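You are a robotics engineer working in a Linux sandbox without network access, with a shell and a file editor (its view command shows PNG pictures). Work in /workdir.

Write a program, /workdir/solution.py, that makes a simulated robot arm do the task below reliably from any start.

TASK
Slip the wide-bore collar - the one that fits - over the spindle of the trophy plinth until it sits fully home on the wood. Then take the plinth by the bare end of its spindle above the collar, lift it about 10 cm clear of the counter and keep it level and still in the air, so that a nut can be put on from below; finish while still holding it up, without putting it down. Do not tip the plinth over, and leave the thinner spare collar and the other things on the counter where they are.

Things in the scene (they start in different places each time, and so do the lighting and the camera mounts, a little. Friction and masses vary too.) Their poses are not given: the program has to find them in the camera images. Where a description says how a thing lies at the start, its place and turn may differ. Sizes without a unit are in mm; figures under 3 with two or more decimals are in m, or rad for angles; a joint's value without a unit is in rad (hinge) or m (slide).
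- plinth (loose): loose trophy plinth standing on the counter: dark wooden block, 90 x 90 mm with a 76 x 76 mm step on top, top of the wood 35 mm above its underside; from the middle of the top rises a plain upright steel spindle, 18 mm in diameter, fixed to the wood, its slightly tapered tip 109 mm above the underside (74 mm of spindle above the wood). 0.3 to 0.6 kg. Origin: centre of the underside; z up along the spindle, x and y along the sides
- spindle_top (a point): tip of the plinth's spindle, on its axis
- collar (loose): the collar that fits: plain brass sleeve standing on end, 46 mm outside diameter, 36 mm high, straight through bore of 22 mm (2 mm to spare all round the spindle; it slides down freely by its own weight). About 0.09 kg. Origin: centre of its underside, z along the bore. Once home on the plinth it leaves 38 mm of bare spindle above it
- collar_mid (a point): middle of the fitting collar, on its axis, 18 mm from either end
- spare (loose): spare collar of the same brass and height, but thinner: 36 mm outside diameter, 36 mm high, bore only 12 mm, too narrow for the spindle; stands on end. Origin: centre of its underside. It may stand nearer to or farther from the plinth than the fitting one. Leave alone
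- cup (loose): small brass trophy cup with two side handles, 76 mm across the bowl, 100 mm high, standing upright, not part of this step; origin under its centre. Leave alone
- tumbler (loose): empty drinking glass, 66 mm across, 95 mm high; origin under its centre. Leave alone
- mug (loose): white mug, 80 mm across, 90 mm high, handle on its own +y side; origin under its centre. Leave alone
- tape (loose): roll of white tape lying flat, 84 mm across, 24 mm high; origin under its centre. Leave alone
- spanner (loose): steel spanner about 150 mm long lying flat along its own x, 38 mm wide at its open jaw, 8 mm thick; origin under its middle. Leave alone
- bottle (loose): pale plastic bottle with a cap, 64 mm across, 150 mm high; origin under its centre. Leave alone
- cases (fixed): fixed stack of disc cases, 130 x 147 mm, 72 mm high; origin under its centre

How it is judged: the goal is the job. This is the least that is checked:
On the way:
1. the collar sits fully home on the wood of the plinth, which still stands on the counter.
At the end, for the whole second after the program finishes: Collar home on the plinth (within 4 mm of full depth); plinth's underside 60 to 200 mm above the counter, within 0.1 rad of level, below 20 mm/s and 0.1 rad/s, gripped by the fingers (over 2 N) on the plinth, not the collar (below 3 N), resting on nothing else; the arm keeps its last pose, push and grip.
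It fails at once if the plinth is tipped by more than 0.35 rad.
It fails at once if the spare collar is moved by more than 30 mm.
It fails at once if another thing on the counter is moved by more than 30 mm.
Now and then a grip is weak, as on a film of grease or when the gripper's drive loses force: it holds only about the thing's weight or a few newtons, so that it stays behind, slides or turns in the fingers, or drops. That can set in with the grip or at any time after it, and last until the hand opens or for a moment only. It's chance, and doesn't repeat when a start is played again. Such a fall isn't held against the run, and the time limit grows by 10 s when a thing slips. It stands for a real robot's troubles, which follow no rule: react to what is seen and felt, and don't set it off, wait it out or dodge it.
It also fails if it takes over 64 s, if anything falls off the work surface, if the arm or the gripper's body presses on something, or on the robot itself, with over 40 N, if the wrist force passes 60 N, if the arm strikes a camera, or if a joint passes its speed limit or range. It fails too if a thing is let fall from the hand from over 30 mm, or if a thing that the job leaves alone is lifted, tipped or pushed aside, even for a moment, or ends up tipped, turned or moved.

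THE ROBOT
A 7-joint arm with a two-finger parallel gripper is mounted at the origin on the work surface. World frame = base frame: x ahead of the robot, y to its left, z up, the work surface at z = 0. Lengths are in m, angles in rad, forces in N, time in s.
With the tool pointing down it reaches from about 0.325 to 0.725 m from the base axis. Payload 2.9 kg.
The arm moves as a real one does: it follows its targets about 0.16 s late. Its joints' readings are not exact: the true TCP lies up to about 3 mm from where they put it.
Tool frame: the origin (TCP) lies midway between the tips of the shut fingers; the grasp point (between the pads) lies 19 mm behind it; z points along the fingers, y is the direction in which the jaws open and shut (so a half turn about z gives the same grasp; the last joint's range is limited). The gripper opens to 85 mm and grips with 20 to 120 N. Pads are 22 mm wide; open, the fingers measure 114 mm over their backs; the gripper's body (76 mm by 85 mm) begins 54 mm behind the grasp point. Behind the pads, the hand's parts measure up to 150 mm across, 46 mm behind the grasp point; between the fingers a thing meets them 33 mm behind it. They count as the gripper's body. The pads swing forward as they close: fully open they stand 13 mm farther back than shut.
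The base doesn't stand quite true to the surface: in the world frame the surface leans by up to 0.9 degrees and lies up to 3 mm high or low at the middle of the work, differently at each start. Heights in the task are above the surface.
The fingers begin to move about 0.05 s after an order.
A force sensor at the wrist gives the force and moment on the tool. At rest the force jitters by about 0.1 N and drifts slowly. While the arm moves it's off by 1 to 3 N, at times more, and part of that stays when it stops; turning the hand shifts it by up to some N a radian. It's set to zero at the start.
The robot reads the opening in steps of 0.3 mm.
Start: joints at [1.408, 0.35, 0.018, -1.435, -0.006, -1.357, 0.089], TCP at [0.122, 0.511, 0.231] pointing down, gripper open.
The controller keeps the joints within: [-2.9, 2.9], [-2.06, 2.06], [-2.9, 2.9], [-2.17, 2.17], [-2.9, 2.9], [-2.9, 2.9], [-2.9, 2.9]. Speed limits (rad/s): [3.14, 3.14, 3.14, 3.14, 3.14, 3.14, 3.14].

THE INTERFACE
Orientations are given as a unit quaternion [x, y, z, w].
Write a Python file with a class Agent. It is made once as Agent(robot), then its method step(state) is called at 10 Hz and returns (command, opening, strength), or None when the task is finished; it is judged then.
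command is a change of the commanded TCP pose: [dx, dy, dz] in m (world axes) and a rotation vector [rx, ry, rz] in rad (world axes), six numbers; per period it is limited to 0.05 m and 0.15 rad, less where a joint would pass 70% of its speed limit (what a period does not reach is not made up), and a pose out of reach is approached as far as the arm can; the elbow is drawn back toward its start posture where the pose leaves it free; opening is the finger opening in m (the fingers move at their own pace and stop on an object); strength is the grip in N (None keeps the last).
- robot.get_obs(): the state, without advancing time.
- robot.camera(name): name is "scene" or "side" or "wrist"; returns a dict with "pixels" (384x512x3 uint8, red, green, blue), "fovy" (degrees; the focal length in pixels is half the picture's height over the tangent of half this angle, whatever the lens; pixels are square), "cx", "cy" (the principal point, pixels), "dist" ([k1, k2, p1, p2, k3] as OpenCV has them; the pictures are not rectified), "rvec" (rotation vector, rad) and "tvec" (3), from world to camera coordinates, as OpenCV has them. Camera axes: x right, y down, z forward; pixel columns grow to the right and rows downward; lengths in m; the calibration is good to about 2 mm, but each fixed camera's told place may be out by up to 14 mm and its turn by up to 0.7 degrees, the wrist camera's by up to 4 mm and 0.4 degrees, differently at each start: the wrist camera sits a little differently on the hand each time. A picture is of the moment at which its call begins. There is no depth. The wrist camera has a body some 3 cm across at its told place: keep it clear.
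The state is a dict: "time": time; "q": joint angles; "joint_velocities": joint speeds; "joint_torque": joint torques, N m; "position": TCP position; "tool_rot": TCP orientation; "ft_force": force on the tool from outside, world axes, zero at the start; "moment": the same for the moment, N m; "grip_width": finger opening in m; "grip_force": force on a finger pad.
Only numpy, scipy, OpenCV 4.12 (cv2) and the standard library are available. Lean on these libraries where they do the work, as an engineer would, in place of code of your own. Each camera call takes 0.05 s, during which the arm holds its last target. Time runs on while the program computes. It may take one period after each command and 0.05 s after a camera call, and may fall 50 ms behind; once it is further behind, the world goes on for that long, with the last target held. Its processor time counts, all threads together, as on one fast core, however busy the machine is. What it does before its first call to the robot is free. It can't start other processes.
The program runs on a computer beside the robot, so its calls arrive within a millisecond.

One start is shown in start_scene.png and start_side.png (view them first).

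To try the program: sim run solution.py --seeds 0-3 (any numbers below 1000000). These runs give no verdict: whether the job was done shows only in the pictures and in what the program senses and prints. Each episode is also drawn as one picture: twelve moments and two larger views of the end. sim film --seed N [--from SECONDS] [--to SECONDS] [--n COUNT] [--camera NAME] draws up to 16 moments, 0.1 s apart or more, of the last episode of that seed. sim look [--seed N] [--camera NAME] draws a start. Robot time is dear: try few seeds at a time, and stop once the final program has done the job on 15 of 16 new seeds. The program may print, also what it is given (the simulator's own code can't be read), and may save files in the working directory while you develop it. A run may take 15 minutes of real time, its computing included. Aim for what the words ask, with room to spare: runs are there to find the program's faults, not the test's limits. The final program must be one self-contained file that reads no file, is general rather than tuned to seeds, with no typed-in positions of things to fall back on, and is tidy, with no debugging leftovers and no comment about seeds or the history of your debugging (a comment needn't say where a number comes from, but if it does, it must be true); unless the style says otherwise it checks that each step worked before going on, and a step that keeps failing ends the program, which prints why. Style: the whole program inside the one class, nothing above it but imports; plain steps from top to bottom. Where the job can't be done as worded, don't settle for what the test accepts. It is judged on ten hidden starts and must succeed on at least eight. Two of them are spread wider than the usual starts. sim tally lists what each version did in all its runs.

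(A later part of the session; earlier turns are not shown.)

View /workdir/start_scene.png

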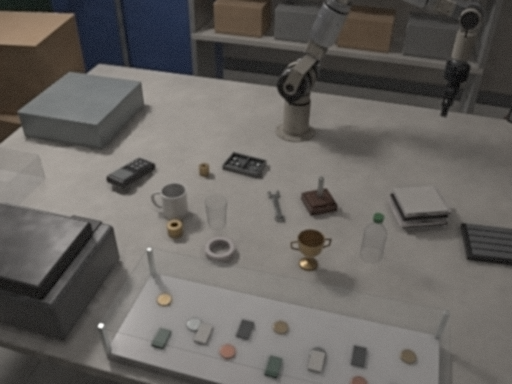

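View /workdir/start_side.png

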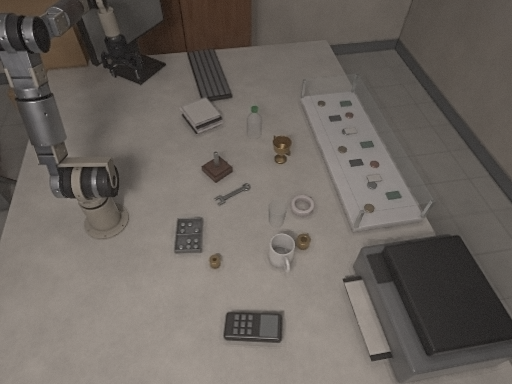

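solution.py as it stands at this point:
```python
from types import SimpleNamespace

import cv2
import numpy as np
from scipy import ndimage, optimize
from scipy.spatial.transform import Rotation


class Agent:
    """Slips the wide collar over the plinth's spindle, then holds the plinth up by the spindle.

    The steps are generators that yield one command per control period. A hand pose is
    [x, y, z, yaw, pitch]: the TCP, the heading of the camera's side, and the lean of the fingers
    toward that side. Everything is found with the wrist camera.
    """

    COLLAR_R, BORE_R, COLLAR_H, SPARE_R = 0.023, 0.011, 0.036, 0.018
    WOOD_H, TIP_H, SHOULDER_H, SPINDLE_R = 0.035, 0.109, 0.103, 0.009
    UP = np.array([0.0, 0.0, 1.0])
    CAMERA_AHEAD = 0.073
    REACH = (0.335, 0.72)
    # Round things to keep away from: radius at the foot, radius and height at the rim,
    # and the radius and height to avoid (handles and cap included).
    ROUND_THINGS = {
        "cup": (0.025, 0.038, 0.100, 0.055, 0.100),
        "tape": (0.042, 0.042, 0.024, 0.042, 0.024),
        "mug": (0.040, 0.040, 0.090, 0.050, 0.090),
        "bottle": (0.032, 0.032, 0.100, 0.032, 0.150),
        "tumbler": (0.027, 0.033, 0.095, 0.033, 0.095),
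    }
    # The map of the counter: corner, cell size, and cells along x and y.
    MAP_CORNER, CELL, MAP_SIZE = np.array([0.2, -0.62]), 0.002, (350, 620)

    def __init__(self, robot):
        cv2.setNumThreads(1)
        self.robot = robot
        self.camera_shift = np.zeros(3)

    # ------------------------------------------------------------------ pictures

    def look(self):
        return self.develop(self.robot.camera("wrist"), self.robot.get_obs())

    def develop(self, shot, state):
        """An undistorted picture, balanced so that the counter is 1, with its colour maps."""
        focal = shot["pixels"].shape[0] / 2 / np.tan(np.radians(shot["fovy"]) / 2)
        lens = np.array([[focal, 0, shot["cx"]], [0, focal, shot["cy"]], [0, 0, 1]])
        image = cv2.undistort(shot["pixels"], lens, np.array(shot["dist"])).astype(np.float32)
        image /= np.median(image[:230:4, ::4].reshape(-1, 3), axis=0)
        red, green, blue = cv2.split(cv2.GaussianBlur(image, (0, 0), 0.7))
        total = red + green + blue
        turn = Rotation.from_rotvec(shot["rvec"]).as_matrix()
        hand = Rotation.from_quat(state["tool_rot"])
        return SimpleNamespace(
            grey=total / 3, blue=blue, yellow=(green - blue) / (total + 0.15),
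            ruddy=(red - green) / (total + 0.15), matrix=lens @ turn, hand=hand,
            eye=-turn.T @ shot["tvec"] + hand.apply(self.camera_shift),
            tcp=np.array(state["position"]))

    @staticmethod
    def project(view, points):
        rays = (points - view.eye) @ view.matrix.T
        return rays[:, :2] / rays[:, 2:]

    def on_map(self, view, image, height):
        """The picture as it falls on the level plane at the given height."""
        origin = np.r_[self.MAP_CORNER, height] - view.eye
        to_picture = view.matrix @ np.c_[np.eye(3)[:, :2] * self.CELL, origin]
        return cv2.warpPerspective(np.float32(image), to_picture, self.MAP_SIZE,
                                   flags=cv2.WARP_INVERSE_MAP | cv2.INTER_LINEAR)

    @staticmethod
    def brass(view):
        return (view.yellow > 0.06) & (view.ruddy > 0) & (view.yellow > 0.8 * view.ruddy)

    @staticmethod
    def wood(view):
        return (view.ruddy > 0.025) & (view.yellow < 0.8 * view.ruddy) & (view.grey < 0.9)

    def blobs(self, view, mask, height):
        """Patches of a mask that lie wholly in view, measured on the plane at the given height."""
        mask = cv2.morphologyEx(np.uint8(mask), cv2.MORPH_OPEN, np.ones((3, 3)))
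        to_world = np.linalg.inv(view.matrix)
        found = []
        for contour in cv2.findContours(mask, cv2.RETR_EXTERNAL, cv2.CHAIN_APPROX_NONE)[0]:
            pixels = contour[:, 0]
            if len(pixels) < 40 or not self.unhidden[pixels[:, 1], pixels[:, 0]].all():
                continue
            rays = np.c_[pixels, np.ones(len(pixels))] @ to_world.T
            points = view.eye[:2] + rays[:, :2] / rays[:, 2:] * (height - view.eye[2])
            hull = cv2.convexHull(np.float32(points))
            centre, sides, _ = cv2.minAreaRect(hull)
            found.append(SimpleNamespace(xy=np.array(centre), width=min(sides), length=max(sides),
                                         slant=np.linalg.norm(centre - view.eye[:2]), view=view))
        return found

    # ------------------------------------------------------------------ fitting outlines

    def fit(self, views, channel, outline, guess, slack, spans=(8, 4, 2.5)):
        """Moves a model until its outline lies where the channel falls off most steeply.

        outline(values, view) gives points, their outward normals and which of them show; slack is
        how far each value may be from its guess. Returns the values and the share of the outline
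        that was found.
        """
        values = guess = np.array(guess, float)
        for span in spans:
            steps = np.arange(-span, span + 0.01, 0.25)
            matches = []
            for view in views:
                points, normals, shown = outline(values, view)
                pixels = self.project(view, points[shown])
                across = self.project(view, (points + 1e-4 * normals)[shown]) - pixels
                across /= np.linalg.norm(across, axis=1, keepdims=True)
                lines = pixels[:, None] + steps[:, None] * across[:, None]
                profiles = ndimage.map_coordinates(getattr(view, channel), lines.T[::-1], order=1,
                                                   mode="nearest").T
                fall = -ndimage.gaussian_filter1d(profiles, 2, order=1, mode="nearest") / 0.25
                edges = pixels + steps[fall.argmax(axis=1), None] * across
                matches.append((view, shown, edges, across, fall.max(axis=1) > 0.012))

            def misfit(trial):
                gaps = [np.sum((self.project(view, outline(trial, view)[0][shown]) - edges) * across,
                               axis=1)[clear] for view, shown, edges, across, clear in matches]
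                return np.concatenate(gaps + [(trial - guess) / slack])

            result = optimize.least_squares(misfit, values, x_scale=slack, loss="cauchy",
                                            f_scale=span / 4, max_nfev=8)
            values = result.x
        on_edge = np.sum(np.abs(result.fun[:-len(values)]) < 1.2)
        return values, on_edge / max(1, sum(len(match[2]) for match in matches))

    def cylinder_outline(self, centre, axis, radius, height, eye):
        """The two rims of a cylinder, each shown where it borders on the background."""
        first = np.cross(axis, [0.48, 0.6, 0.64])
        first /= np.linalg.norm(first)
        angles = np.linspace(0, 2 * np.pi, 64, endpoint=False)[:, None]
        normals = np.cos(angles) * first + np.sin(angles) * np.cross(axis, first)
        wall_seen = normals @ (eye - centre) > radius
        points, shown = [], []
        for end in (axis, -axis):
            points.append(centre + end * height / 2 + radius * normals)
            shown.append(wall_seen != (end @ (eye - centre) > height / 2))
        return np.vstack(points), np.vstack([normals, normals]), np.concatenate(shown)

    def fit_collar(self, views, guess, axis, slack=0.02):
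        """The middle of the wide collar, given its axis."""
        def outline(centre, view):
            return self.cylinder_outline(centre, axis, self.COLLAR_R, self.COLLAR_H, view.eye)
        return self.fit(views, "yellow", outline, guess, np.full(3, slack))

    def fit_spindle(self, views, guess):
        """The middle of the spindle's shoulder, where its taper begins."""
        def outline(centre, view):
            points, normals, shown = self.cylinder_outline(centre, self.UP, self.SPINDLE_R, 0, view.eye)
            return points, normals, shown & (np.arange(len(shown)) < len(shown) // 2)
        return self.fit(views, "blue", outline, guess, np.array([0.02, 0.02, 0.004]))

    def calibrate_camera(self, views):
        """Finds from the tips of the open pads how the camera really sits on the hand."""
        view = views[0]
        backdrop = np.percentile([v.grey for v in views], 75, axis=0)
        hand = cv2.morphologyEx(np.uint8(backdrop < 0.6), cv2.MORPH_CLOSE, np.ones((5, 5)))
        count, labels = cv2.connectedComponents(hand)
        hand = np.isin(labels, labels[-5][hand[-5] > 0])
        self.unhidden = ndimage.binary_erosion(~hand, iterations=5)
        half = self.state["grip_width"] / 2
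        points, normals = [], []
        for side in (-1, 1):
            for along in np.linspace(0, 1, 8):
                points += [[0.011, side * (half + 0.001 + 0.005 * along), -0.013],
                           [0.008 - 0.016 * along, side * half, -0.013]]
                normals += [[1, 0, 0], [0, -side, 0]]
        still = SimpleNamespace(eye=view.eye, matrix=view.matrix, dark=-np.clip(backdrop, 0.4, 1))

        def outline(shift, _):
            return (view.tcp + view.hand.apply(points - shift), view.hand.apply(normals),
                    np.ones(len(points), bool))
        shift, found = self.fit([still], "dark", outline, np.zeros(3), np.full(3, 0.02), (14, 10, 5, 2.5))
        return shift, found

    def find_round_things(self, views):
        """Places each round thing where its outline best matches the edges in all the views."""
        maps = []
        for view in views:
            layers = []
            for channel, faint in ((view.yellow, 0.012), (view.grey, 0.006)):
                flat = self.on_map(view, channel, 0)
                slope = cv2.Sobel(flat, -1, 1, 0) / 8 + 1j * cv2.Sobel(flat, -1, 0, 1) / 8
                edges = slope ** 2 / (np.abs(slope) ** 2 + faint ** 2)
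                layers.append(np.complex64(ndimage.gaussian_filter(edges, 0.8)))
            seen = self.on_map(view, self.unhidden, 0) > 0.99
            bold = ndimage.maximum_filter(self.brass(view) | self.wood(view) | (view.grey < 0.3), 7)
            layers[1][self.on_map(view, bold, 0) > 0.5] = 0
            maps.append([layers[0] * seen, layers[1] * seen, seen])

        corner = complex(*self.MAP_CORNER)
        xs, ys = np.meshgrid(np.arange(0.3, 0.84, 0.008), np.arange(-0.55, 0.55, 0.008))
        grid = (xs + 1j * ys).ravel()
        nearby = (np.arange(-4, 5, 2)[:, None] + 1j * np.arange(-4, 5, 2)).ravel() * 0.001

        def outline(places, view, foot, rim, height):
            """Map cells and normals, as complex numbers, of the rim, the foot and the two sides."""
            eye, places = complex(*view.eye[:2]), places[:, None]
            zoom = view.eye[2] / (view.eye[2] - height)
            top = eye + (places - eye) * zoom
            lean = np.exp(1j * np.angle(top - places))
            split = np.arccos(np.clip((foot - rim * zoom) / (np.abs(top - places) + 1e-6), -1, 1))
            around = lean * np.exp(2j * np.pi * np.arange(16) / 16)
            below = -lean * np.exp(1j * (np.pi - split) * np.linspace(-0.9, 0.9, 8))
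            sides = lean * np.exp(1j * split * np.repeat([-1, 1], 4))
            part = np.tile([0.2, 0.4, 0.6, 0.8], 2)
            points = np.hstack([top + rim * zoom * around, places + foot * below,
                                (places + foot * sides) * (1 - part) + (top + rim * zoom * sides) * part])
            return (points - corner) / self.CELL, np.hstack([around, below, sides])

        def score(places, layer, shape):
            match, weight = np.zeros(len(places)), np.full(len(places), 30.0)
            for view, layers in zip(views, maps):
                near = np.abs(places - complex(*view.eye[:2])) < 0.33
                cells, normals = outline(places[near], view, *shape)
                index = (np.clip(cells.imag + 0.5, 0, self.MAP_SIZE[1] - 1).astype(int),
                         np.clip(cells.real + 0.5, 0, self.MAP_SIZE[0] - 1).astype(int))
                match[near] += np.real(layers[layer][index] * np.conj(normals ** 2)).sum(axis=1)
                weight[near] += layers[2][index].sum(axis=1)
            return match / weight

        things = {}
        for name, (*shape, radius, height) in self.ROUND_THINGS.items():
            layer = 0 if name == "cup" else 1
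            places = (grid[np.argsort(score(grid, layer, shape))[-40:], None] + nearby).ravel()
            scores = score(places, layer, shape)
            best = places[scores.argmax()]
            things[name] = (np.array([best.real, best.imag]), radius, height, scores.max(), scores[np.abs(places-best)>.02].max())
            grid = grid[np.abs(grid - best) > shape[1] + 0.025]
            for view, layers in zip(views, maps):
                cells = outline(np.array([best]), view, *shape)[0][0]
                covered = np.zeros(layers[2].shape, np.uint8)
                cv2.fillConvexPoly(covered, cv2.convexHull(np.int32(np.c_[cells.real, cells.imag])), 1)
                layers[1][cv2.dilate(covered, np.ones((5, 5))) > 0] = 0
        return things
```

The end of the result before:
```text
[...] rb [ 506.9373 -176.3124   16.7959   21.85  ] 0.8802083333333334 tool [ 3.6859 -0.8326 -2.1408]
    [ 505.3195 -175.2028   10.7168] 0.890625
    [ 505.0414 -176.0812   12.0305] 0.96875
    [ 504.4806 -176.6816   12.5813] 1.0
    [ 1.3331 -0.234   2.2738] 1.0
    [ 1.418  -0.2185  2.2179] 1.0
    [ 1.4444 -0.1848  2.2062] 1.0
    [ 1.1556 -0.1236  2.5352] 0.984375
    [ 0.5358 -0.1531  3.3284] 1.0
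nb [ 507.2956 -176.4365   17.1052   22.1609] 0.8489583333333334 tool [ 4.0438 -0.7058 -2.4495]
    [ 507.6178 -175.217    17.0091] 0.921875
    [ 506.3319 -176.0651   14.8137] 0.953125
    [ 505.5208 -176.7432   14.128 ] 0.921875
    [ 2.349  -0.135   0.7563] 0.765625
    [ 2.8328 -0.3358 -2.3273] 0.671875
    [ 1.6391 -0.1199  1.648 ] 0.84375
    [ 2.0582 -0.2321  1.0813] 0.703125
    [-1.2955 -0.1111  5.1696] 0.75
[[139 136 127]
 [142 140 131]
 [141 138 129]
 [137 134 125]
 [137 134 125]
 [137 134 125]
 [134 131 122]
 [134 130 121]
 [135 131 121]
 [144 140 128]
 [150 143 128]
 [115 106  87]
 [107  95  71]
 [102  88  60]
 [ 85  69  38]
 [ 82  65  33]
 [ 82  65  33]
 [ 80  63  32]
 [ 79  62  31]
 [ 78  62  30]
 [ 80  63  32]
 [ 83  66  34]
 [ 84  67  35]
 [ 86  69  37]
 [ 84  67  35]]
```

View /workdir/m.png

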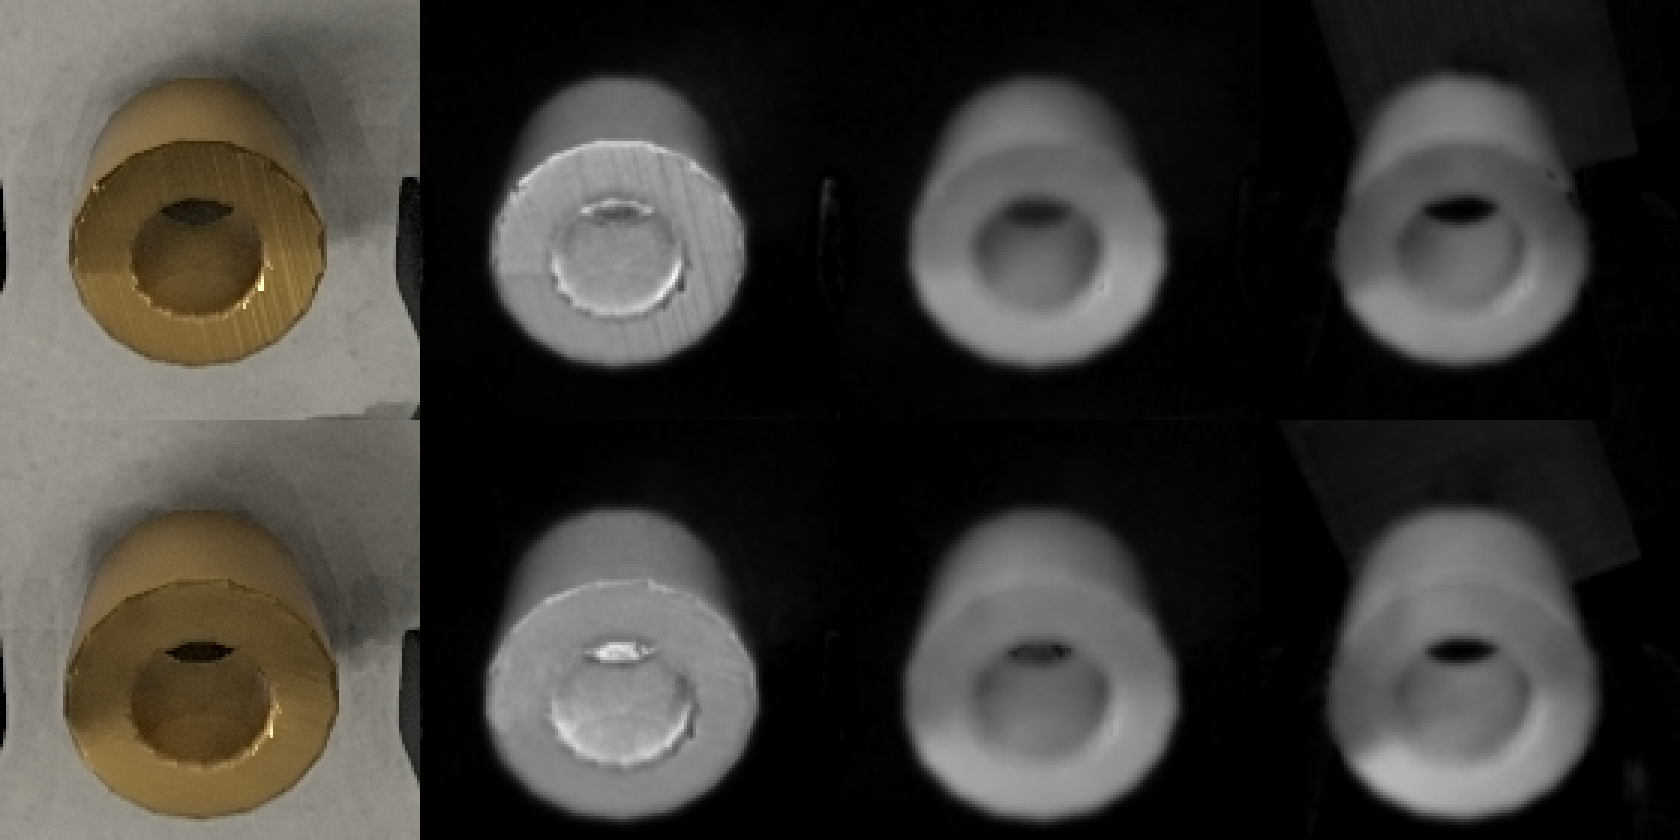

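```bash
cd /workdir; cat > solution.py <<'E'
from types import SimpleNamespace

import cv2
import numpy as np
from scipy import ndimage, optimize
from scipy.spatial.transform import Rotation


class Agent:
    """Slips the wide collar over the plinth's spindle, then holds the plinth up by the spindle.

    The steps are generators that yield one command per control period. A hand pose is
    [x, y, z, yaw, pitch]: the TCP, the heading of the camera's side of the hand, and the lean of
    the fingers toward that side. Everything is found with the wrist camera.
    """

    COLLAR_R, COLLAR_H, SPARE_R = 0.023, 0.036, 0.018
    COLLAR_SEEN_R = 0.0218      # the collar's colour ends a little inside its true outline
    WOOD_H, SHOULDER_H, TIP_H, SPINDLE_R = 0.035, 0.103, 0.109, 0.009
    LIFT = 0.10
    CLEAR_Z = 0.20              # TCP height that clears everything on the counter
    CAMERA_AHEAD = 0.073
    REACH = (0.335, 0.72)
    WIDE, AROUND_COLLAR = 0.085, 0.064
    UP = np.array([0.0, 0.0, 1.0])
    # Round things to keep away from: radius at the foot, radius and height at the rim,
    # and the radius and height to avoid, handles and cap included.
    ROUND_THINGS = {
        "cup": (0.025, 0.038, 0.100, 0.055, 0.100),
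        "tape": (0.042, 0.042, 0.024, 0.042, 0.024),
        "mug": (0.040, 0.040, 0.090, 0.050, 0.090),
        "bottle": (0.032, 0.032, 0.100, 0.032, 0.150),
        "tumbler": (0.027, 0.033, 0.095, 0.033, 0.095),
    }
    # The map of the counter: its corner, its cell size, and its cells along x and y.
    MAP_CORNER, CELL, MAP_SIZE = np.array([0.2, -0.62]), 0.002, (350, 620)

    class Setback(Exception):
        """A step did not work; it may be tried again."""

    def __init__(self, robot):
        cv2.setNumThreads(1)
        self.robot = robot
        self.state = robot.get_obs()
        ahead = Rotation.from_quat(self.state["tool_rot"]).apply([1, 0, 0])
        self.pose = np.r_[self.state["position"], np.arctan2(ahead[1], ahead[0]), 0]
        self.opening, self.strength = self.WIDE, 40
        self.held_width = None
        self.camera_shift = np.zeros(3)
        self.unhidden = None
        self.things = {}
        self.collar = self.spindle = None
        self.steps = self.job()

    def step(self, state):
        self.state = state
        try:
            return next(self.steps, None)
        except self.Setback as reason:
            print(f"Giving up: {reason}.")
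            return None

    # ------------------------------------------------------------------ the job

    def job(self):
        yield from self.keep_trying(self.survey, "finding the plinth and the collars")
        yield from self.keep_trying(self.fit_collar_on, "putting the collar on")
        yield from self.keep_trying(self.hold_plinth_up, "lifting the plinth")
        print("Done: the collar is home and the plinth is held up by its spindle.")

    def keep_trying(self, action, what, tries=4):
        for attempt in range(tries):
            try:
                return (yield from action(attempt))
            except self.Setback as reason:
                print(f"{self.state['time']:.1f} s: {what}: {reason}.")
        raise self.Setback(f"{what} failed {tries} times")

    def survey(self, attempt):
        """Finds the plinth, the two collars and the things to keep away from."""
        shots = yield from self.sweep((0.49, 0.41, 0.56, 0.45)[attempt])
        if self.unhidden is None:
            self.calibrate_camera([self.develop(*shot) for shot in shots])
        views = [self.develop(*shot) for shot in shots]
        self.things = self.find_round_things(views)
        plinth, brass = self.find_plinth(views), self.find_collars(views)
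        wide = [blob for blob in brass if blob.width > self.COLLAR_R + self.SPARE_R - 0.001]
        if not wide:
            raise self.Setback("the wide collar is not in sight")
        self.collar = wide[0].xy
        self.spindle = np.r_[plinth, self.SHOULDER_H]
        for blob in brass:
            if blob is not wide[0]:
                self.things.setdefault("spare", (blob.xy, self.SPARE_R, self.COLLAR_H))

    def fit_collar_on(self, attempt):
        if attempt:
            yield from self.find_collar_again()
        if np.linalg.norm(self.collar - self.spindle[:2]) > 0.015:
            grip = yield from self.pick_collar()
            grip = yield from self.carry_to_spindle(grip)
            yield from self.lower_collar(grip)
        else:
            yield from self.find_spindle()
        yield from self.check_collar_home()

    def pick_collar(self):
        """Takes the collar by its upper half and returns where its middle is in the tool frame."""
        yaw = self.choose_yaw(self.collar, [(0, 0.015)], self.obstacles(with_plinth=True))
        yield from self.travel([*self.collar, 0.13, yaw, 0])
        self.opening = self.AROUND_COLLAR
        yield from self.settle()
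        views = [self.look()]
        middle = yield from self.stand_collar_up(views[0])
        yield from self.move([*middle[:2], middle[2] + 0.045, yaw, 0])
        yield from self.settle()
        views.append(self.look())
        middle, found = self.fit_collar(views, middle, self.UP)
        if found < 0.7:
            raise self.Setback("the collar is not seen clearly")
        self.collar = middle[:2]
        yield from self.move([*middle[:2], middle[2] + 0.035, yaw, 0])
        if (yield from self.descend(middle[2] - 0.001, 0.06)):
            raise self.Setback("the fingers met something beside the collar")
        yield from self.settle()
        yield from self.grip(2 * self.COLLAR_R, 40)
        grip = self.collar_in_hand(np.zeros(3))
        yield from self.move(self.pose + [0, 0, 0.02, 0, 0])
        yield from self.wait(1)
        return self.collar_in_hand(grip)

    def carry_to_spindle(self, grip):
        yield from self.find_spindle()
        return self.collar_in_hand(grip)

    def find_spindle(self):
        """Measures the spindle from straight above and again from nearer by."""
        low = self.TIP_H + 0.04
        stops = [(-self.CAMERA_AHEAD - 0.005, low + 0.01), (-0.045, low)]
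        yaw = self.choose_yaw(self.spindle[:2], stops + [(0, self.WOOD_H + 0.015)], self.obstacles())
        heading = np.array([np.cos(yaw), np.sin(yaw)])
        views = []
        for ahead, height in stops:
            yield from self.travel([*(self.spindle[:2] + ahead * heading), height, yaw, 0])
            yield from self.settle(0.002)
            views.append(self.look())
            if len(views) == 1:
                self.spindle[:2] = self.find_plinth(views)
        self.spindle, found = self.fit_spindle(views, self.spindle)
        self.note("spindle", self.spindle, found)
        if found < 0.7:
            raise self.Setback("the spindle is not seen clearly")

    def lower_collar(self, grip):
        """Threads the collar on, lowers it to the wood and lets go."""
        yaw = self.pose[3]
        underside = self.orientation(self.pose).apply(grip + [0, 0, self.COLLAR_H / 2])
        over_tip = self.spindle + [0, 0, self.TIP_H - self.SHOULDER_H] - underside
        home = over_tip[2] - (self.TIP_H - self.WOOD_H)
        yield from self.move([*over_tip[:2], over_tip[2] + 0.01, yaw, 0])
        yield from self.settle(0.0006)
        self.collar_in_hand(grip)
        for height, speed in ((over_tip[2] - 0.012, 0.025), (home + 0.012, 0.06), (home - 0.006, 0.015)):
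            if (yield from self.descend(height, speed)):
                break
        self.note("touch", self.state["position"][2] - home, self.state["ft_force"])
        if self.state["position"][2] > home + 0.012:
            raise self.Setback("the collar stuck on the way down")
        yield from self.release()

    def check_collar_home(self):
        """Looks at the collar on the spindle; returns the height of its top."""
        expected = self.spindle + [0, 0, self.WOOD_H + self.COLLAR_H / 2 - self.SHOULDER_H]
        self.opening = self.AROUND_COLLAR
        yield from self.move([*self.spindle[:2], expected[2] + self.COLLAR_H / 2 + 0.007, self.pose[3], 0])
        yield from self.settle()
        middle, found = self.fit_collar([self.look()], expected, self.UP)
        self.note("home", middle - expected, found)
        if found < 0.6 or np.linalg.norm(middle - expected) > 0.008:
            raise self.Setback("the collar is not seen home on the wood")

    def hold_plinth_up(self, attempt):
        yield from self.grip(2 * self.SPINDLE_R, 80)
        yield from self.wait(2)
        v = self.look()
        c0, f0 = self.fit_collar([v], v.tcp - 0.025 * self.UP, self.UP)
        self.note("before", v.hand.inv().apply(c0 - v.tcp), f0, self.state["ft_force"])
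        yield from self.move(self.pose + [0, 0, self.LIFT, 0, 0], speed=0.12)
        yield from self.settle()
        yield from self.wait(5)
        v = self.look()
        c0, f0 = self.fit_collar([v], v.tcp - 0.025 * self.UP, self.UP)
        self.note("after", v.hand.inv().apply(c0 - v.tcp), f0, self.state["ft_force"])

    def stand_collar_up(self, view):
        blobs = self.find_collars([view])
        blob = min(blobs, key=lambda b: np.linalg.norm(b.xy - self.collar))
        middle, found = self.fit_collar([view], [*blob.xy, self.COLLAR_H / 2], self.UP, 0.004)
        self.note("hover", middle, found)
        return middle
        yield

    def find_collar_again(self):
        yield from self.wait(5)
        self.look()
        raise SystemError("stop")

    def collar_in_hand(self, expected):
        view = self.look()
        middle, found = self.fit_collar([view], view.tcp + view.hand.apply(expected), view.hand.apply(self.UP))
        grip = view.hand.inv().apply(middle - view.tcp)
        self.note("in hand", grip, found, self.state["grip_width"], self.state["grip_force"])
        return grip

    def note(self, *a):
        pass

    # ------------------------------------------------------------------ moving

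    @staticmethod
    def orientation(pose):
        return Rotation.from_euler("ZYX", [pose[3], -pose[4], np.pi])

    def send(self, pose, trim=0):
        """Commands one period's motion, and notices if the thing held has left the fingers."""
        turn = self.orientation(pose) * self.orientation(self.pose).inv()
        command = np.r_[pose[:3] - self.pose[:3], turn.as_rotvec()] + trim
        self.pose = np.array(pose)
        yield command, self.opening, self.strength
        if self.held_width and self.state["grip_width"] < self.held_width - 0.012:
            self.held_width = None
            raise self.Setback("it fell out of the fingers")

    def wait(self, periods):
        for _ in range(periods):
            yield from self.send(self.pose)

    def pose_error(self):
        turn = self.orientation(self.pose) * Rotation.from_quat(self.state["tool_rot"]).inv()
        return np.r_[self.pose[:3] - self.state["position"], turn.as_rotvec()]

    def move(self, goal, speed=0.35):
        """A straight, smooth move whose peak speed is the one given."""
        start, change = self.pose, goal - self.pose
        distance = np.linalg.norm(change[:3])
        seconds = max(np.pi / 2 * distance / speed, 2.2 * distance ** 0.5, 1.3 * np.linalg.norm(change[3:]))
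        periods = max(1, int(np.ceil(10 * seconds)))
        for part in np.arange(1, periods + 1) / periods:
            yield from self.send(start + change * (1 - np.cos(np.pi * part)) / 2)

    def travel(self, goal):
        """Goes to a pose over the top of whatever stands near the way."""
        way = np.linspace(self.pose[:2], goal[:2], 30)
        height = goal[2]
        if np.linalg.norm(way[-1] - way[0]) > 0.05 or abs(goal[3] - self.pose[3]) > 0.1:
            for xy, radius, top in self.obstacles(with_plinth=True):
                if np.linalg.norm(way - xy, axis=1).min() < radius + 0.085:
                    height = max(height, top + 0.04)
        if self.pose[2] < height - 0.015:
            yield from self.move(np.r_[self.pose[:2], height, self.pose[3:]])
        yield from self.move(np.r_[goal[:2], height, goal[3:]])
        if height > goal[2]:
            yield from self.move(np.array(goal))

    def settle(self, tolerance=0.001):
        """Waits for the arm to arrive, trimming away what it lacks."""
        yield from self.wait(3)
        for _ in range(4):
            error = self.pose_error()
            if np.linalg.norm(error[:3]) < tolerance and np.linalg.norm(error[3:]) < 0.01:
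                return
            yield from self.send(self.pose, 0.7 * error)
            yield from self.wait(2)
        if np.linalg.norm(self.pose_error()[:3]) > 0.004:
            raise self.Setback("the arm does not reach its pose")

    def descend(self, height, speed, limit=5.0):
        """Goes straight down to a height; stops early and returns True if it meets resistance."""
        unloaded = self.state["ft_force"][2]
        while self.state["position"][2] > height + 0.003 or self.pose[2] > height:
            if self.pose[2] <= height and (yield from self.stalled()):
                break
            pose = np.r_[self.pose[:2], max(height, self.pose[2] - speed / 10), self.pose[3:]]
            yield from self.send(pose, self.pose_error() * [0.2, 0.2, 0, 0, 0, 0])
            if self.state["ft_force"][2] - unloaded > limit:
                yield from self.send(np.r_[self.pose[:2], self.state["position"][2], self.pose[3:]])
                return True
        return False

    def stalled(self):
        return True
        yield

    def grip(self, width, strength):
        """Closes gently on a thing of the given width, then squeezes."""
        self.strength = 20
        while self.opening > width - 0.004:
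            self.opening -= 0.007 if self.opening < width + 0.018 else 0.012
            yield from self.wait(1)
        self.opening, self.strength = 0, strength
        yield from self.wait(3)
        self.note("grip", self.state["grip_width"], self.state["grip_force"], self.state["ft_force"])
        if abs(self.state["grip_width"] - width) > 0.005:
            raise self.Setback(f"the fingers closed to {self.state['grip_width'] * 1000:.0f} mm")
        self.held_width = self.state["grip_width"]

    def release(self):
        self.held_width = None
        self.opening = self.AROUND_COLLAR
        yield from self.wait(3)

    def sweep(self, radius):
        """Takes pictures straight down from an arc over the counter within reach."""
        self.opening = self.WIDE
        if self.pose[2] < self.CLEAR_Z:
            yield from self.move(np.r_[self.pose[:2], self.CLEAR_Z, self.pose[3:]])
        shots = []
        for index, bearing in enumerate(np.linspace(0.72, -0.72, 25) * np.copysign(1, self.pose[1])):
            pose = np.array([radius * np.cos(bearing), radius * np.sin(bearing), 0.33, bearing, 0.29])
            yield from (self.send(pose) if index else self.move(pose, speed=0.45))
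            if index % 3 == 0:
                if index == 24:
                    yield from self.wait(1)
                shots.append(self.shoot())
        return shots

    # ------------------------------------------------------------------ keeping clear

    def obstacles(self, with_plinth=False):
        """The place, radius and height of each thing to keep away from."""
        plinth = [(self.spindle[:2], 0.06, self.WOOD_H), (self.spindle[:2], self.SPINDLE_R, self.TIP_H)]
        return list(self.things.values()) + (plinth if with_plinth else [])

    def choose_yaw(self, xy, stops, obstacles):
        """The turn of the hand that leaves the most room at the stops (ahead of xy, TCP height)."""
        # Fingers, knuckles, body and camera: middle in x, half sizes in x and y, height over the TCP.
        boxes = [(0, 0.023, 0.048, -0.015), (0, 0.02, 0.062, 0.03), (0, 0.02, 0.075, 0.05),
                 (0, 0.038, 0.043, 0.07), (0.05, 0.045, 0.025, 0.12)]
        turns = np.linspace(-2.2, 2.2, 89)
        yaws = np.arctan2(xy[1], xy[0]) + turns
        room = np.full(len(yaws), 0.04)
        for ahead, height in stops:
            tcp = complex(*xy) + ahead * np.exp(1j * yaws)
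            room[(np.abs(tcp) < self.REACH[0]) & (ahead != 0)] -= 0.1
            for place, radius, top in obstacles:
                local = (complex(*place) - tcp) * np.exp(-1j * yaws)
                for middle, half_x, half_y, above in boxes:
                    beside = np.hypot(np.maximum(np.abs(local.real - middle) - half_x, 0),
                                      np.maximum(np.abs(local.imag) - half_y, 0)) - radius
                    room = np.minimum(room, np.maximum(beside, 2 * (height + above - top)))
        best = np.argmax(room - 0.003 * np.abs(turns))
        self.note("yaw", turns[best], room[best])
        return yaws[best]

    # ------------------------------------------------------------------ pictures

    def shoot(self):
        state = self.robot.get_obs()
        return self.robot.camera("wrist"), state

    def look(self):
        return self.develop(*self.shoot())

    def develop(self, shot, state):
        """An undistorted picture, balanced so that the counter is 1, with its colour maps."""
        focal = shot["pixels"].shape[0] / 2 / np.tan(np.radians(shot["fovy"]) / 2)
        lens = np.array([[focal, 0, shot["cx"]], [0, focal, shot["cy"]], [0, 0, 1]])
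        image = cv2.undistort(shot["pixels"], lens, np.array(shot["dist"])).astype(np.float32)
        image /= np.median(image[:230:4, ::4].reshape(-1, 3), axis=0)
        red, green, blue = cv2.split(cv2.GaussianBlur(image, (0, 0), 0.7))
        total = red + green + blue
        turn = Rotation.from_rotvec(shot["rvec"]).as_matrix()
        hand = Rotation.from_quat(state["tool_rot"])
        return SimpleNamespace(
            grey=total / 3, warm=red - blue, steely=blue - 0.55 * red,
            yellow=(green - blue) / (total + 0.15), ruddy=(red - green) / (total + 0.15),
            matrix=lens @ turn, eye=-turn.T @ shot["tvec"] + hand.apply(self.camera_shift),
            hand=hand, tcp=np.array(state["position"]))

    @staticmethod
    def project(view, points):
        rays = (points - view.eye) @ view.matrix.T
        return rays[:, :2] / rays[:, 2:]

    def on_map(self, view, image):
        """The picture as it falls on the map of the counter."""
        origin = np.r_[self.MAP_CORNER, 0] - view.eye
        to_picture = view.matrix @ np.c_[np.eye(3)[:, :2] * self.CELL, origin]
        return cv2.warpPerspective(np.float32(image), to_picture, self.MAP_SIZE,
                                   flags=cv2.WARP_INVERSE_MAP | cv2.INTER_LINEAR)

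    @staticmethod
    def brass(view):
        return (view.yellow > 0.06) & (view.ruddy > 0) & (view.yellow > 0.8 * view.ruddy)

    @staticmethod
    def wood(view):
        return (view.ruddy > 0.025) & (view.yellow < 0.8 * view.ruddy) & (view.grey < 0.9)

    def blobs(self, views, material, height):
        """Patches of a material that lie wholly in view, measured on the plane at the given height.

        Those seen from most nearly above come first.
        """
        found = []
        for view in views:
            mask = cv2.morphologyEx(np.uint8(material(view)), cv2.MORPH_OPEN, np.ones((3, 3)))
            for contour in cv2.findContours(mask, cv2.RETR_EXTERNAL, cv2.CHAIN_APPROX_NONE)[0]:
                pixels = contour[:, 0]
                if len(pixels) < 40 or not self.unhidden[pixels[:, 1], pixels[:, 0]].all():
                    continue
                rays = np.c_[pixels, np.ones(len(pixels))] @ np.linalg.inv(view.matrix).T
                points = view.eye[:2] + rays[:, :2] / rays[:, 2:] * (height - view.eye[2])
                centre, sides, _ = cv2.minAreaRect(np.float32(points))
                found.append(SimpleNamespace(xy=np.array(centre), width=min(sides), length=max(sides),
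                                             slant=np.linalg.norm(centre - view.eye[:2])))
        return sorted(found, key=lambda blob: blob.slant)

    def find_plinth(self, views):
        for blob in self.blobs(views, self.wood, 0.025):
            if blob.width > 0.075 and blob.length < 0.115 and np.hypot(*blob.xy) < 0.8:
                return blob.xy
        raise self.Setback("the plinth is not in sight")

    def find_collars(self, views):
        """The best view of each collar-sized piece of brass within reach, the cup apart."""
        found = []
        for blob in self.blobs(views, self.brass, 0.022):
            taken = [other.xy for other in found] + [self.things["cup"][0]]
            if (0.028 < blob.width < 0.056 and blob.length < 0.08 and np.hypot(*blob.xy) < 0.8
                    and np.linalg.norm(blob.xy - taken, axis=1).min() > 0.03):
                found.append(blob)
        return found

    def find_round_things(self, views):
        """Places each round thing where its outline best matches the edges in all the views."""
        maps = []
        for view in views:
            seen = self.on_map(view, self.unhidden) > 0.99
            layers = []
            for channel, faint in ((view.yellow, 0.012), (view.grey, 0.006)):
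                flat = self.on_map(view, channel)
                slope = (cv2.Sobel(flat, -1, 1, 0) + 1j * cv2.Sobel(flat, -1, 0, 1)) / 8
                edges = slope ** 2 / (np.abs(slope) ** 2 + faint ** 2)
                layers.append(ndimage.gaussian_filter(edges, 0.8) * seen)
            bold = ndimage.maximum_filter(self.brass(view) | self.wood(view) | (view.grey < 0.3), 7)
            layers[1][self.on_map(view, bold) > 0.5] = 0
            maps.append(layers + [seen])

        def outline(places, view, foot, rim, height):
            """Map cells and normals, as complex numbers, of the rim, the foot and the two sides."""
            eye, places = complex(*view.eye[:2]), places[:, None]
            zoom = view.eye[2] / (view.eye[2] - height)
            top = eye + (places - eye) * zoom
            lean = np.exp(1j * np.angle(top - places))
            split = np.arccos(np.clip((foot - rim * zoom) / (np.abs(top - places) + 1e-6), -1, 1))
            around = lean * np.exp(2j * np.pi * np.arange(16) / 16)
            below = -lean * np.exp(1j * (np.pi - split) * np.linspace(-0.9, 0.9, 8))
            sides = lean * np.exp(1j * split * np.repeat([-1, 1], 4))
            part = np.tile([0.2, 0.4, 0.6, 0.8], 2)
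            points = np.hstack([top + rim * zoom * around, places + foot * below,
                                (places + foot * sides) * (1 - part) + (top + rim * zoom * sides) * part])
            return (points - complex(*self.MAP_CORNER)) / self.CELL, np.hstack([around, below, sides])

        def score(places, layer, shape):
            match, weight = np.zeros(len(places)), np.full(len(places), 30.0)
            for view, layers in zip(views, maps):
                near = np.abs(places - complex(*view.eye[:2])) < 0.33
                cells, normals = outline(places[near], view, *shape)
                index = (np.clip(cells.imag + 0.5, 0, self.MAP_SIZE[1] - 1).astype(int),
                         np.clip(cells.real + 0.5, 0, self.MAP_SIZE[0] - 1).astype(int))
                match[near] += np.real(layers[layer][index] * np.conj(normals ** 2)).sum(axis=1)
                weight[near] += layers[2][index].sum(axis=1)
            return match / weight

        def cap_colour(xy):
            tints = []
            for view in views:
                pixel = self.project(view, np.array([[*xy, 0.145]])).T[::-1]
                if ndimage.map_coordinates(self.unhidden, pixel, order=0):
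                    tints.append(abs(ndimage.map_coordinates(view.ruddy, pixel, order=0)[0]))
            return np.median(tints) if tints else 0.02

        grid = (np.arange(0.3, 0.84, 0.008)[:, None] + 1j * np.arange(-0.55, 0.55, 0.008)).ravel()
        nearby = (np.arange(-4, 5, 2)[:, None] + 1j * np.arange(-4, 5, 2)).ravel() * 0.001
        places = {}
        for name, sizes in self.ROUND_THINGS.items():
            layer, shape = (0 if name == "cup" else 1), sizes[:3]
            likely = (grid[np.argsort(score(grid, layer, shape))[-40:], None] + nearby).ravel()
            best = likely[score(likely, layer, shape).argmax()]
            places[name] = np.array([best.real, best.imag])
            grid = grid[np.abs(grid - best) > shape[1] + 0.025]
            for view, layers in zip(views, maps):
                cells = outline(np.array([best]), view, *shape)[0][0]
                covered = np.zeros(layers[2].shape, np.uint8)
                cv2.fillConvexPoly(covered, cv2.convexHull(np.int32(np.c_[cells.real, cells.imag])), 1)
                layers[1][cv2.dilate(covered, np.ones((5, 5))) > 0] = 0
        # The glass and the bottle's body look alike; the cap tells them apart.
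        places["tumbler"], places["bottle"] = sorted((places["tumbler"], places["bottle"]), key=cap_colour)
        return {name: (xy, *self.ROUND_THINGS[name][3:]) for name, xy in places.items()}

    # ------------------------------------------------------------------ fitting outlines

    def fit(self, views, channel, outline, guess, slack, spans=(8, 4, 2.5)):
        """Moves a model until its outline lies where the channel falls off most steeply.

        outline(values, view) gives points, their outward normals and which of them show; slack is
        how far each value may be from its guess. Returns the values and the share of the outline
        that was found.
        """
        values = guess = np.array(guess, float)
        for span in spans:
            steps = np.arange(-span, span + 0.01, 0.25)
            matches = []
            for view in views:
                points, normals, shown = outline(values, view)
                pixels = self.project(view, points[shown])
                across = self.project(view, (points + 1e-4 * normals)[shown]) - pixels
                across /= np.linalg.norm(across, axis=1, keepdims=True)
                lines = pixels[:, None] + steps[:, None] * across[:, None]
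                profiles = ndimage.map_coordinates(getattr(view, channel), lines.T[::-1], order=1,
                                                   mode="nearest").T
                fall = -ndimage.gaussian_filter1d(profiles, 2, order=1, mode="nearest") / 0.25
                edges = pixels + steps[fall.argmax(axis=1), None] * across
                matches.append((view, shown, edges, across, fall.max(axis=1) > 0.012))

            def misfit(trial):
                gaps = [np.sum((self.project(view, outline(trial, view)[0][shown]) - edges) * across,
                               axis=1)[clear] for view, shown, edges, across, clear in matches]
                return np.concatenate(gaps + [(trial - guess) / slack])

            result = optimize.least_squares(misfit, values, x_scale=slack, loss="cauchy",
                                            f_scale=span / 4, max_nfev=8)
            values = result.x
        on_edge = np.sum(np.abs(result.fun[:-len(values)]) < 1.2)
        return values, on_edge / max(1, sum(len(match[2]) for match in matches))

    @staticmethod
    def cylinder_outline(centre, axis, radius, height, eye):
        """The two rims of a cylinder, each shown where it borders on the background."""
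        first = np.cross(axis, [0.48, 0.6, 0.64])
        first /= np.linalg.norm(first)
        angles = np.linspace(0, 2 * np.pi, 64, endpoint=False)[:, None]
        normals = np.cos(angles) * first + np.sin(angles) * np.cross(axis, first)
        wall_seen = normals @ (eye - centre) > radius
        points, shown = [], []
        for end in (axis, -axis):
            points.append(centre + end * height / 2 + radius * normals)
            shown.append(wall_seen != (end @ (eye - centre) > height / 2))
        return np.vstack(points), np.vstack([normals, normals]), np.concatenate(shown)

    def fit_collar(self, views, guess, axis, slack=0.02):
        """The middle of the wide collar, given its axis."""
        def outline(centre, view):
            return self.cylinder_outline(centre, axis, self.COLLAR_SEEN_R, self.COLLAR_H, view.eye)
        return self.fit(views, "warm", outline, guess, np.array([0.02, 0.02, slack]))

    def fit_spindle(self, views, guess):
        """The middle of the spindle's shoulder, where its taper begins."""
        def outline(centre, view):
            points, normals, shown = self.cylinder_outline(centre, self.UP, self.SPINDLE_R, 0, view.eye)
            return points, normals, shown & (np.arange(len(shown)) < len(shown) // 2)
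        return self.fit(views, "steely", outline, guess, np.array([0.02, 0.02, 0.004]), (6, 3, 2))

    def calibrate_camera(self, views):
        """Finds what the open hand hides, and from its pads how the camera really sits on it."""
        view = views[0]
        backdrop = np.percentile([each.grey for each in views], 75, axis=0)
        view.dark = -np.clip(backdrop, 0.4, 1)
        half = self.state["grip_width"] / 2
        points, normals = [], []
        for side in (-1, 1):
            for along in np.linspace(0, 1, 8):
                points += [[0.011, side * (half + 0.001 + 0.005 * along), -0.013],
                           [0.008 - 0.016 * along, side * half, -0.013]]
                normals += [[1, 0, 0], [0, -side, 0]]

        def outline(shift, _):
            return (view.tcp + view.hand.apply(points - shift), view.hand.apply(normals),
                    np.ones(len(points), bool))

        shift, found = self.fit([view], "dark", outline, np.zeros(3), np.full(3, 0.02), (14, 10, 5, 2.5))
        self.note("camera", shift, found)
        if found < 0.7:
            raise self.Setback("the finger pads are not seen clearly")
        dark = ndimage.maximum_filter(backdrop < 0.6, 5)
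        labels = ndimage.label(dark)[0]
        hand = np.isin(labels, labels[-5][dark[-5]])
        self.camera_shift, self.unhidden = shift, ndimage.binary_erosion(~hand, iterations=3)
E
cat > hook.py <<'E'


import pickle, time as _t
np.set_printoptions(suppress=True, linewidth=200, precision=4)
_Base = Agent
class Agent(_Base):
    def __init__(s, robot):
        s.log=[]; s.tr=[]; s.msg=[]
        super().__init__(robot)
    def note(s,*a):
        print('%.1f'%s.state['time'],*[np.round(x,4) if not isinstance(x,str) else x for x in a])
    def shoot(s):
        r=super().shoot(); s.log.append(r); return r
    def step(s,st):
        c=None
        try:
            c=super().step(st); s.tr.append((st,s.pose.copy(),s.opening))
        finally:
            if c is None:
                n='/workdir/data/r_%d.pkl'%(_t.time_ns()//1000000%10**8); print(n)
                pickle.dump((s.log,s.tr,s.things,s.collar,s.spindle,s.camera_shift),open(n,'wb'))
        return c
E
cat solution.py hook.py > dev.py; sim run dev.py --seeds 4,8,10,3
```

```text
seed 4: ran (27.45 s, 1.05 s of it while the program computed)
  peaks (forces smoothed over 0.04 s; joint_speed as a share of its limit): {'wrist_N': 8.69, 'joint_speed': 0.32}
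  printed:
    4.2 camera [ 0.0007  0.0006 -0.0024] 1.0
    4.2 yaw 1.5 0.0366
    9.1 hover [ 0.6189 -0.3464 -0.0063] 0.6719
    12.7 grip 0.0469 1.9826 [0.623  0.1651 1.0431]
    12.7 in hand [ 0.0002 -0.0002 -0.0006] 1.0 0.0469 1.9826
    13.2 in hand [ 0.0009 -0.0001  0.0018] 1.0 0.0448 41.6402
    13.2 yaw 0.25 0.04
    17.1 spindle [0.6579 0.0892 0.1027] 1.0
    17.1 in hand [ 0.0008 -0.      0.0016] 0.9375 0.0448 41.6709
    18.4 in hand [0.0003 0.     0.0023] 0.9062 0.0448 41.6683
    21.4 touch -0.0013 [-0.4331 -0.0878  8.7964]
    22.7 home [-0.0011 -0.0002 -0.003 ] 0.6875
    23.6 grip 0.0157 78.7762 [ 0.3298 -0.0389  0.5123]
    23.9 before [-0.0037 -0.0005  0.0406] 0.2969 [ 0.3971 -0.0766  0.7104]
    26.1 after [-0.0017  0.      0.0299] 0.3125 [ 0.3334  0.2712 -3.8056]
    Done: the collar is home and the plinth is held up by its spindle.
    /workdir/data/r_15135901.pkl
seed 8: stopped at 23.97 s: the program stopped with an error, or used up its computing time (23.97 s, 0.62 s of it while the program computed)
  peaks (forces smoothed over 0.04 s; joint_speed as a share of its limit): {'wrist_N': 9.71, 'joint_speed': 0.35}
  printed:
    Traceback (most recent call last):
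      File "/workdir/dev.py", line 606, in step
        c=super().step(st); s.tr.append((st,s.pose.copy(),s.opening))
      File "/workdir/dev.py", line 58, in step
        return next(self.steps, None)
      File "/workdir/dev.py", line 67, in job
        yield from self.keep_trying(self.fit_collar_on, "putting the collar on")
      File "/workdir/dev.py", line 74, in keep_trying
        return (yield from action(attempt))
                ^^^^^^^^^^^^^^^^^^^^^^^^^^
      File "/workdir/dev.py", line 98, in fit_collar_on
        yield from self.find_collar_again()
      File "/workdir/dev.py", line 206, in find_collar_again
        raise SystemError("stop")
    SystemError: stop
    4.2 camera [0.0025 0.0021 0.001 ] 0.9688
    4.2 yaw 0.15 0.04
    7.5 hover [ 0.4831 -0.2423  0.0178] 0.8125
    10.7 grip 0.044 41.9356 [0.1891 1.204  8.7855]
    10.7 in hand [-0.0005  0.0001 -0.0007] 0.9688 0.044 41.9356
    11.2 in hand [-0.0004  0.0001 -0.0008] 1.0 0.044 40.9468
    11.2 yaw -1.45 0.0391
    17.0 spindle [0.5383 0.2887 0.0996] 1.0
    17.0 in hand [-0.0002  0.0001 -0.0008] 1.0 0.044 40.9555
    19.1 in hand [-0.0013  0.      0.0005] 0.9688 0.044 40.9455
    22.1 touch 0.0001 [-1.3004 -0.1746  9.143 ]
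    23.4 home [-0.0009  0.0018 -0.0024] 0.5469
    23.4 s: putting the collar on: the collar is not seen home on the wood.
    /workdir/data/r_15131539.pkl
seed 10: ran (25.95 s, 0.55 s of it while the program computed)
  peaks (forces smoothed over 0.04 s; joint_speed as a share of its limit): {'wrist_N': 11.55, 'joint_speed': 0.19}
  printed:
    4.2 camera [ 0.0039  0.0032 -0.0015] 1.0
    4.2 yaw -0.5 0.0132
    7.5 hover [ 0.5764 -0.1851 -0.0047] 0.6406
    10.8 grip 0.0443 42.14 [-1.1588  0.9087  8.9399]
    10.8 in hand [ 0.0005  0.0001 -0.0029] 1.0 0.0443 42.14
    11.3 in hand [ 0.0006  0.0001 -0.0029] 1.0 0.0443 41.2444
    11.3 yaw 0.35 0.0399
    15.3 spindle [0.6091 0.1865 0.1035] 1.0
    15.3 in hand [ 0.0006 -0.     -0.0026] 1.0 0.0443 41.2409
    16.9 in hand [ 0.0002 -0.0001 -0.0021] 0.9688 0.0443 41.2391
    19.9 touch -0.0017 [-1.4513 -0.2589  7.7807]
    21.2 home [0.0004 0.0004 0.0005] 0.7188
    22.1 grip 0.0154 78.8903 [ 0.2707 -0.4132  0.6561]
    22.4 before [-0.0014 -0.0012  0.0311] 0.4531 [ 0.3316 -0.3361  0.6162]
    24.6 after [-0.001  -0.0001  0.0303] 0.4531 [ 0.1064 -0.3485 -5.3894]
    Done: the collar is home and the plinth is held up by its spindle.
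    /workdir/data/r_15130858.pkl
seed 3: stopped at 22.85 s: the program stopped with an error, or used up its computing time (22.85 s, 1.1 s of it while the program computed)
  peaks (forces smoothed over 0.04 s; joint_speed as a share of its limit): {'wrist_N': 11.39, 'joint_speed': 0.33}
  printed:
    Traceback (most recent call last):
      File "/workdir/dev.py", line 606, in step
        c=super().step(st); s.tr.append((st,s.pose.copy(),s.opening))
      File "/workdir/dev.py", line 58, in step
        return next(self.steps, None)
      File "/workdir/dev.py", line 67, in job
        yield from self.keep_trying(self.fit_collar_on, "putting the collar on")
      File "/workdir/dev.py", line 74, in keep_trying
        return (yield from action(attempt))
                ^^^^^^^^^^^^^^^^^^^^^^^^^^
      File "/workdir/dev.py", line 98, in fit_collar_on
        yield from self.find_collar_again()
      File "/workdir/dev.py", line 206, in find_collar_again
        raise SystemError("stop")
    SystemError: stop
    4.2 camera [0.0013 0.0006 0.0019] 1.0
    4.2 yaw 1.2 0.031
    7.5 hover [ 0.5531 -0.3879 -0.0075] 0.625
    11.1 grip 0.044 42.1083 [0.1439 0.3854 5.1366]
    11.1 in hand [-0.0001  0.0001 -0.0003] 1.0 0.044 42.1083
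    11.6 in hand [-0.0001  0.     -0.0002] 0.9688 0.044 41.3883
    11.6 yaw 0.0 0.04
    16.7 spindle [0.5021 0.1758 0.1002] 1.0
    16.7 in hand [0.0004 0.     0.0052] 1.0 0.0434 47.0016
    17.9 in hand [-0.0007  0.      0.0065] 0.9062 0.0434 47.0047
    20.9 touch -0.0013 [-0.7078 -0.2152 11.4557]
    22.2 home [-0.0009 -0.0001 -0.0018] 0.5156
    22.2 s: putting the collar on: the collar is not seen home on the wood.
    /workdir/data/r_15127220.pkl
seed 3 drawn, picture: /workdir/pics/film_15_3.png
seed 4 drawn, picture: /workdir/pics/film_15_4.png
seed 8 drawn, picture: /workdir/pics/film_15_8.png
seed 10 drawn, picture: /workdir/pics/film_15_10.png
4 run
```

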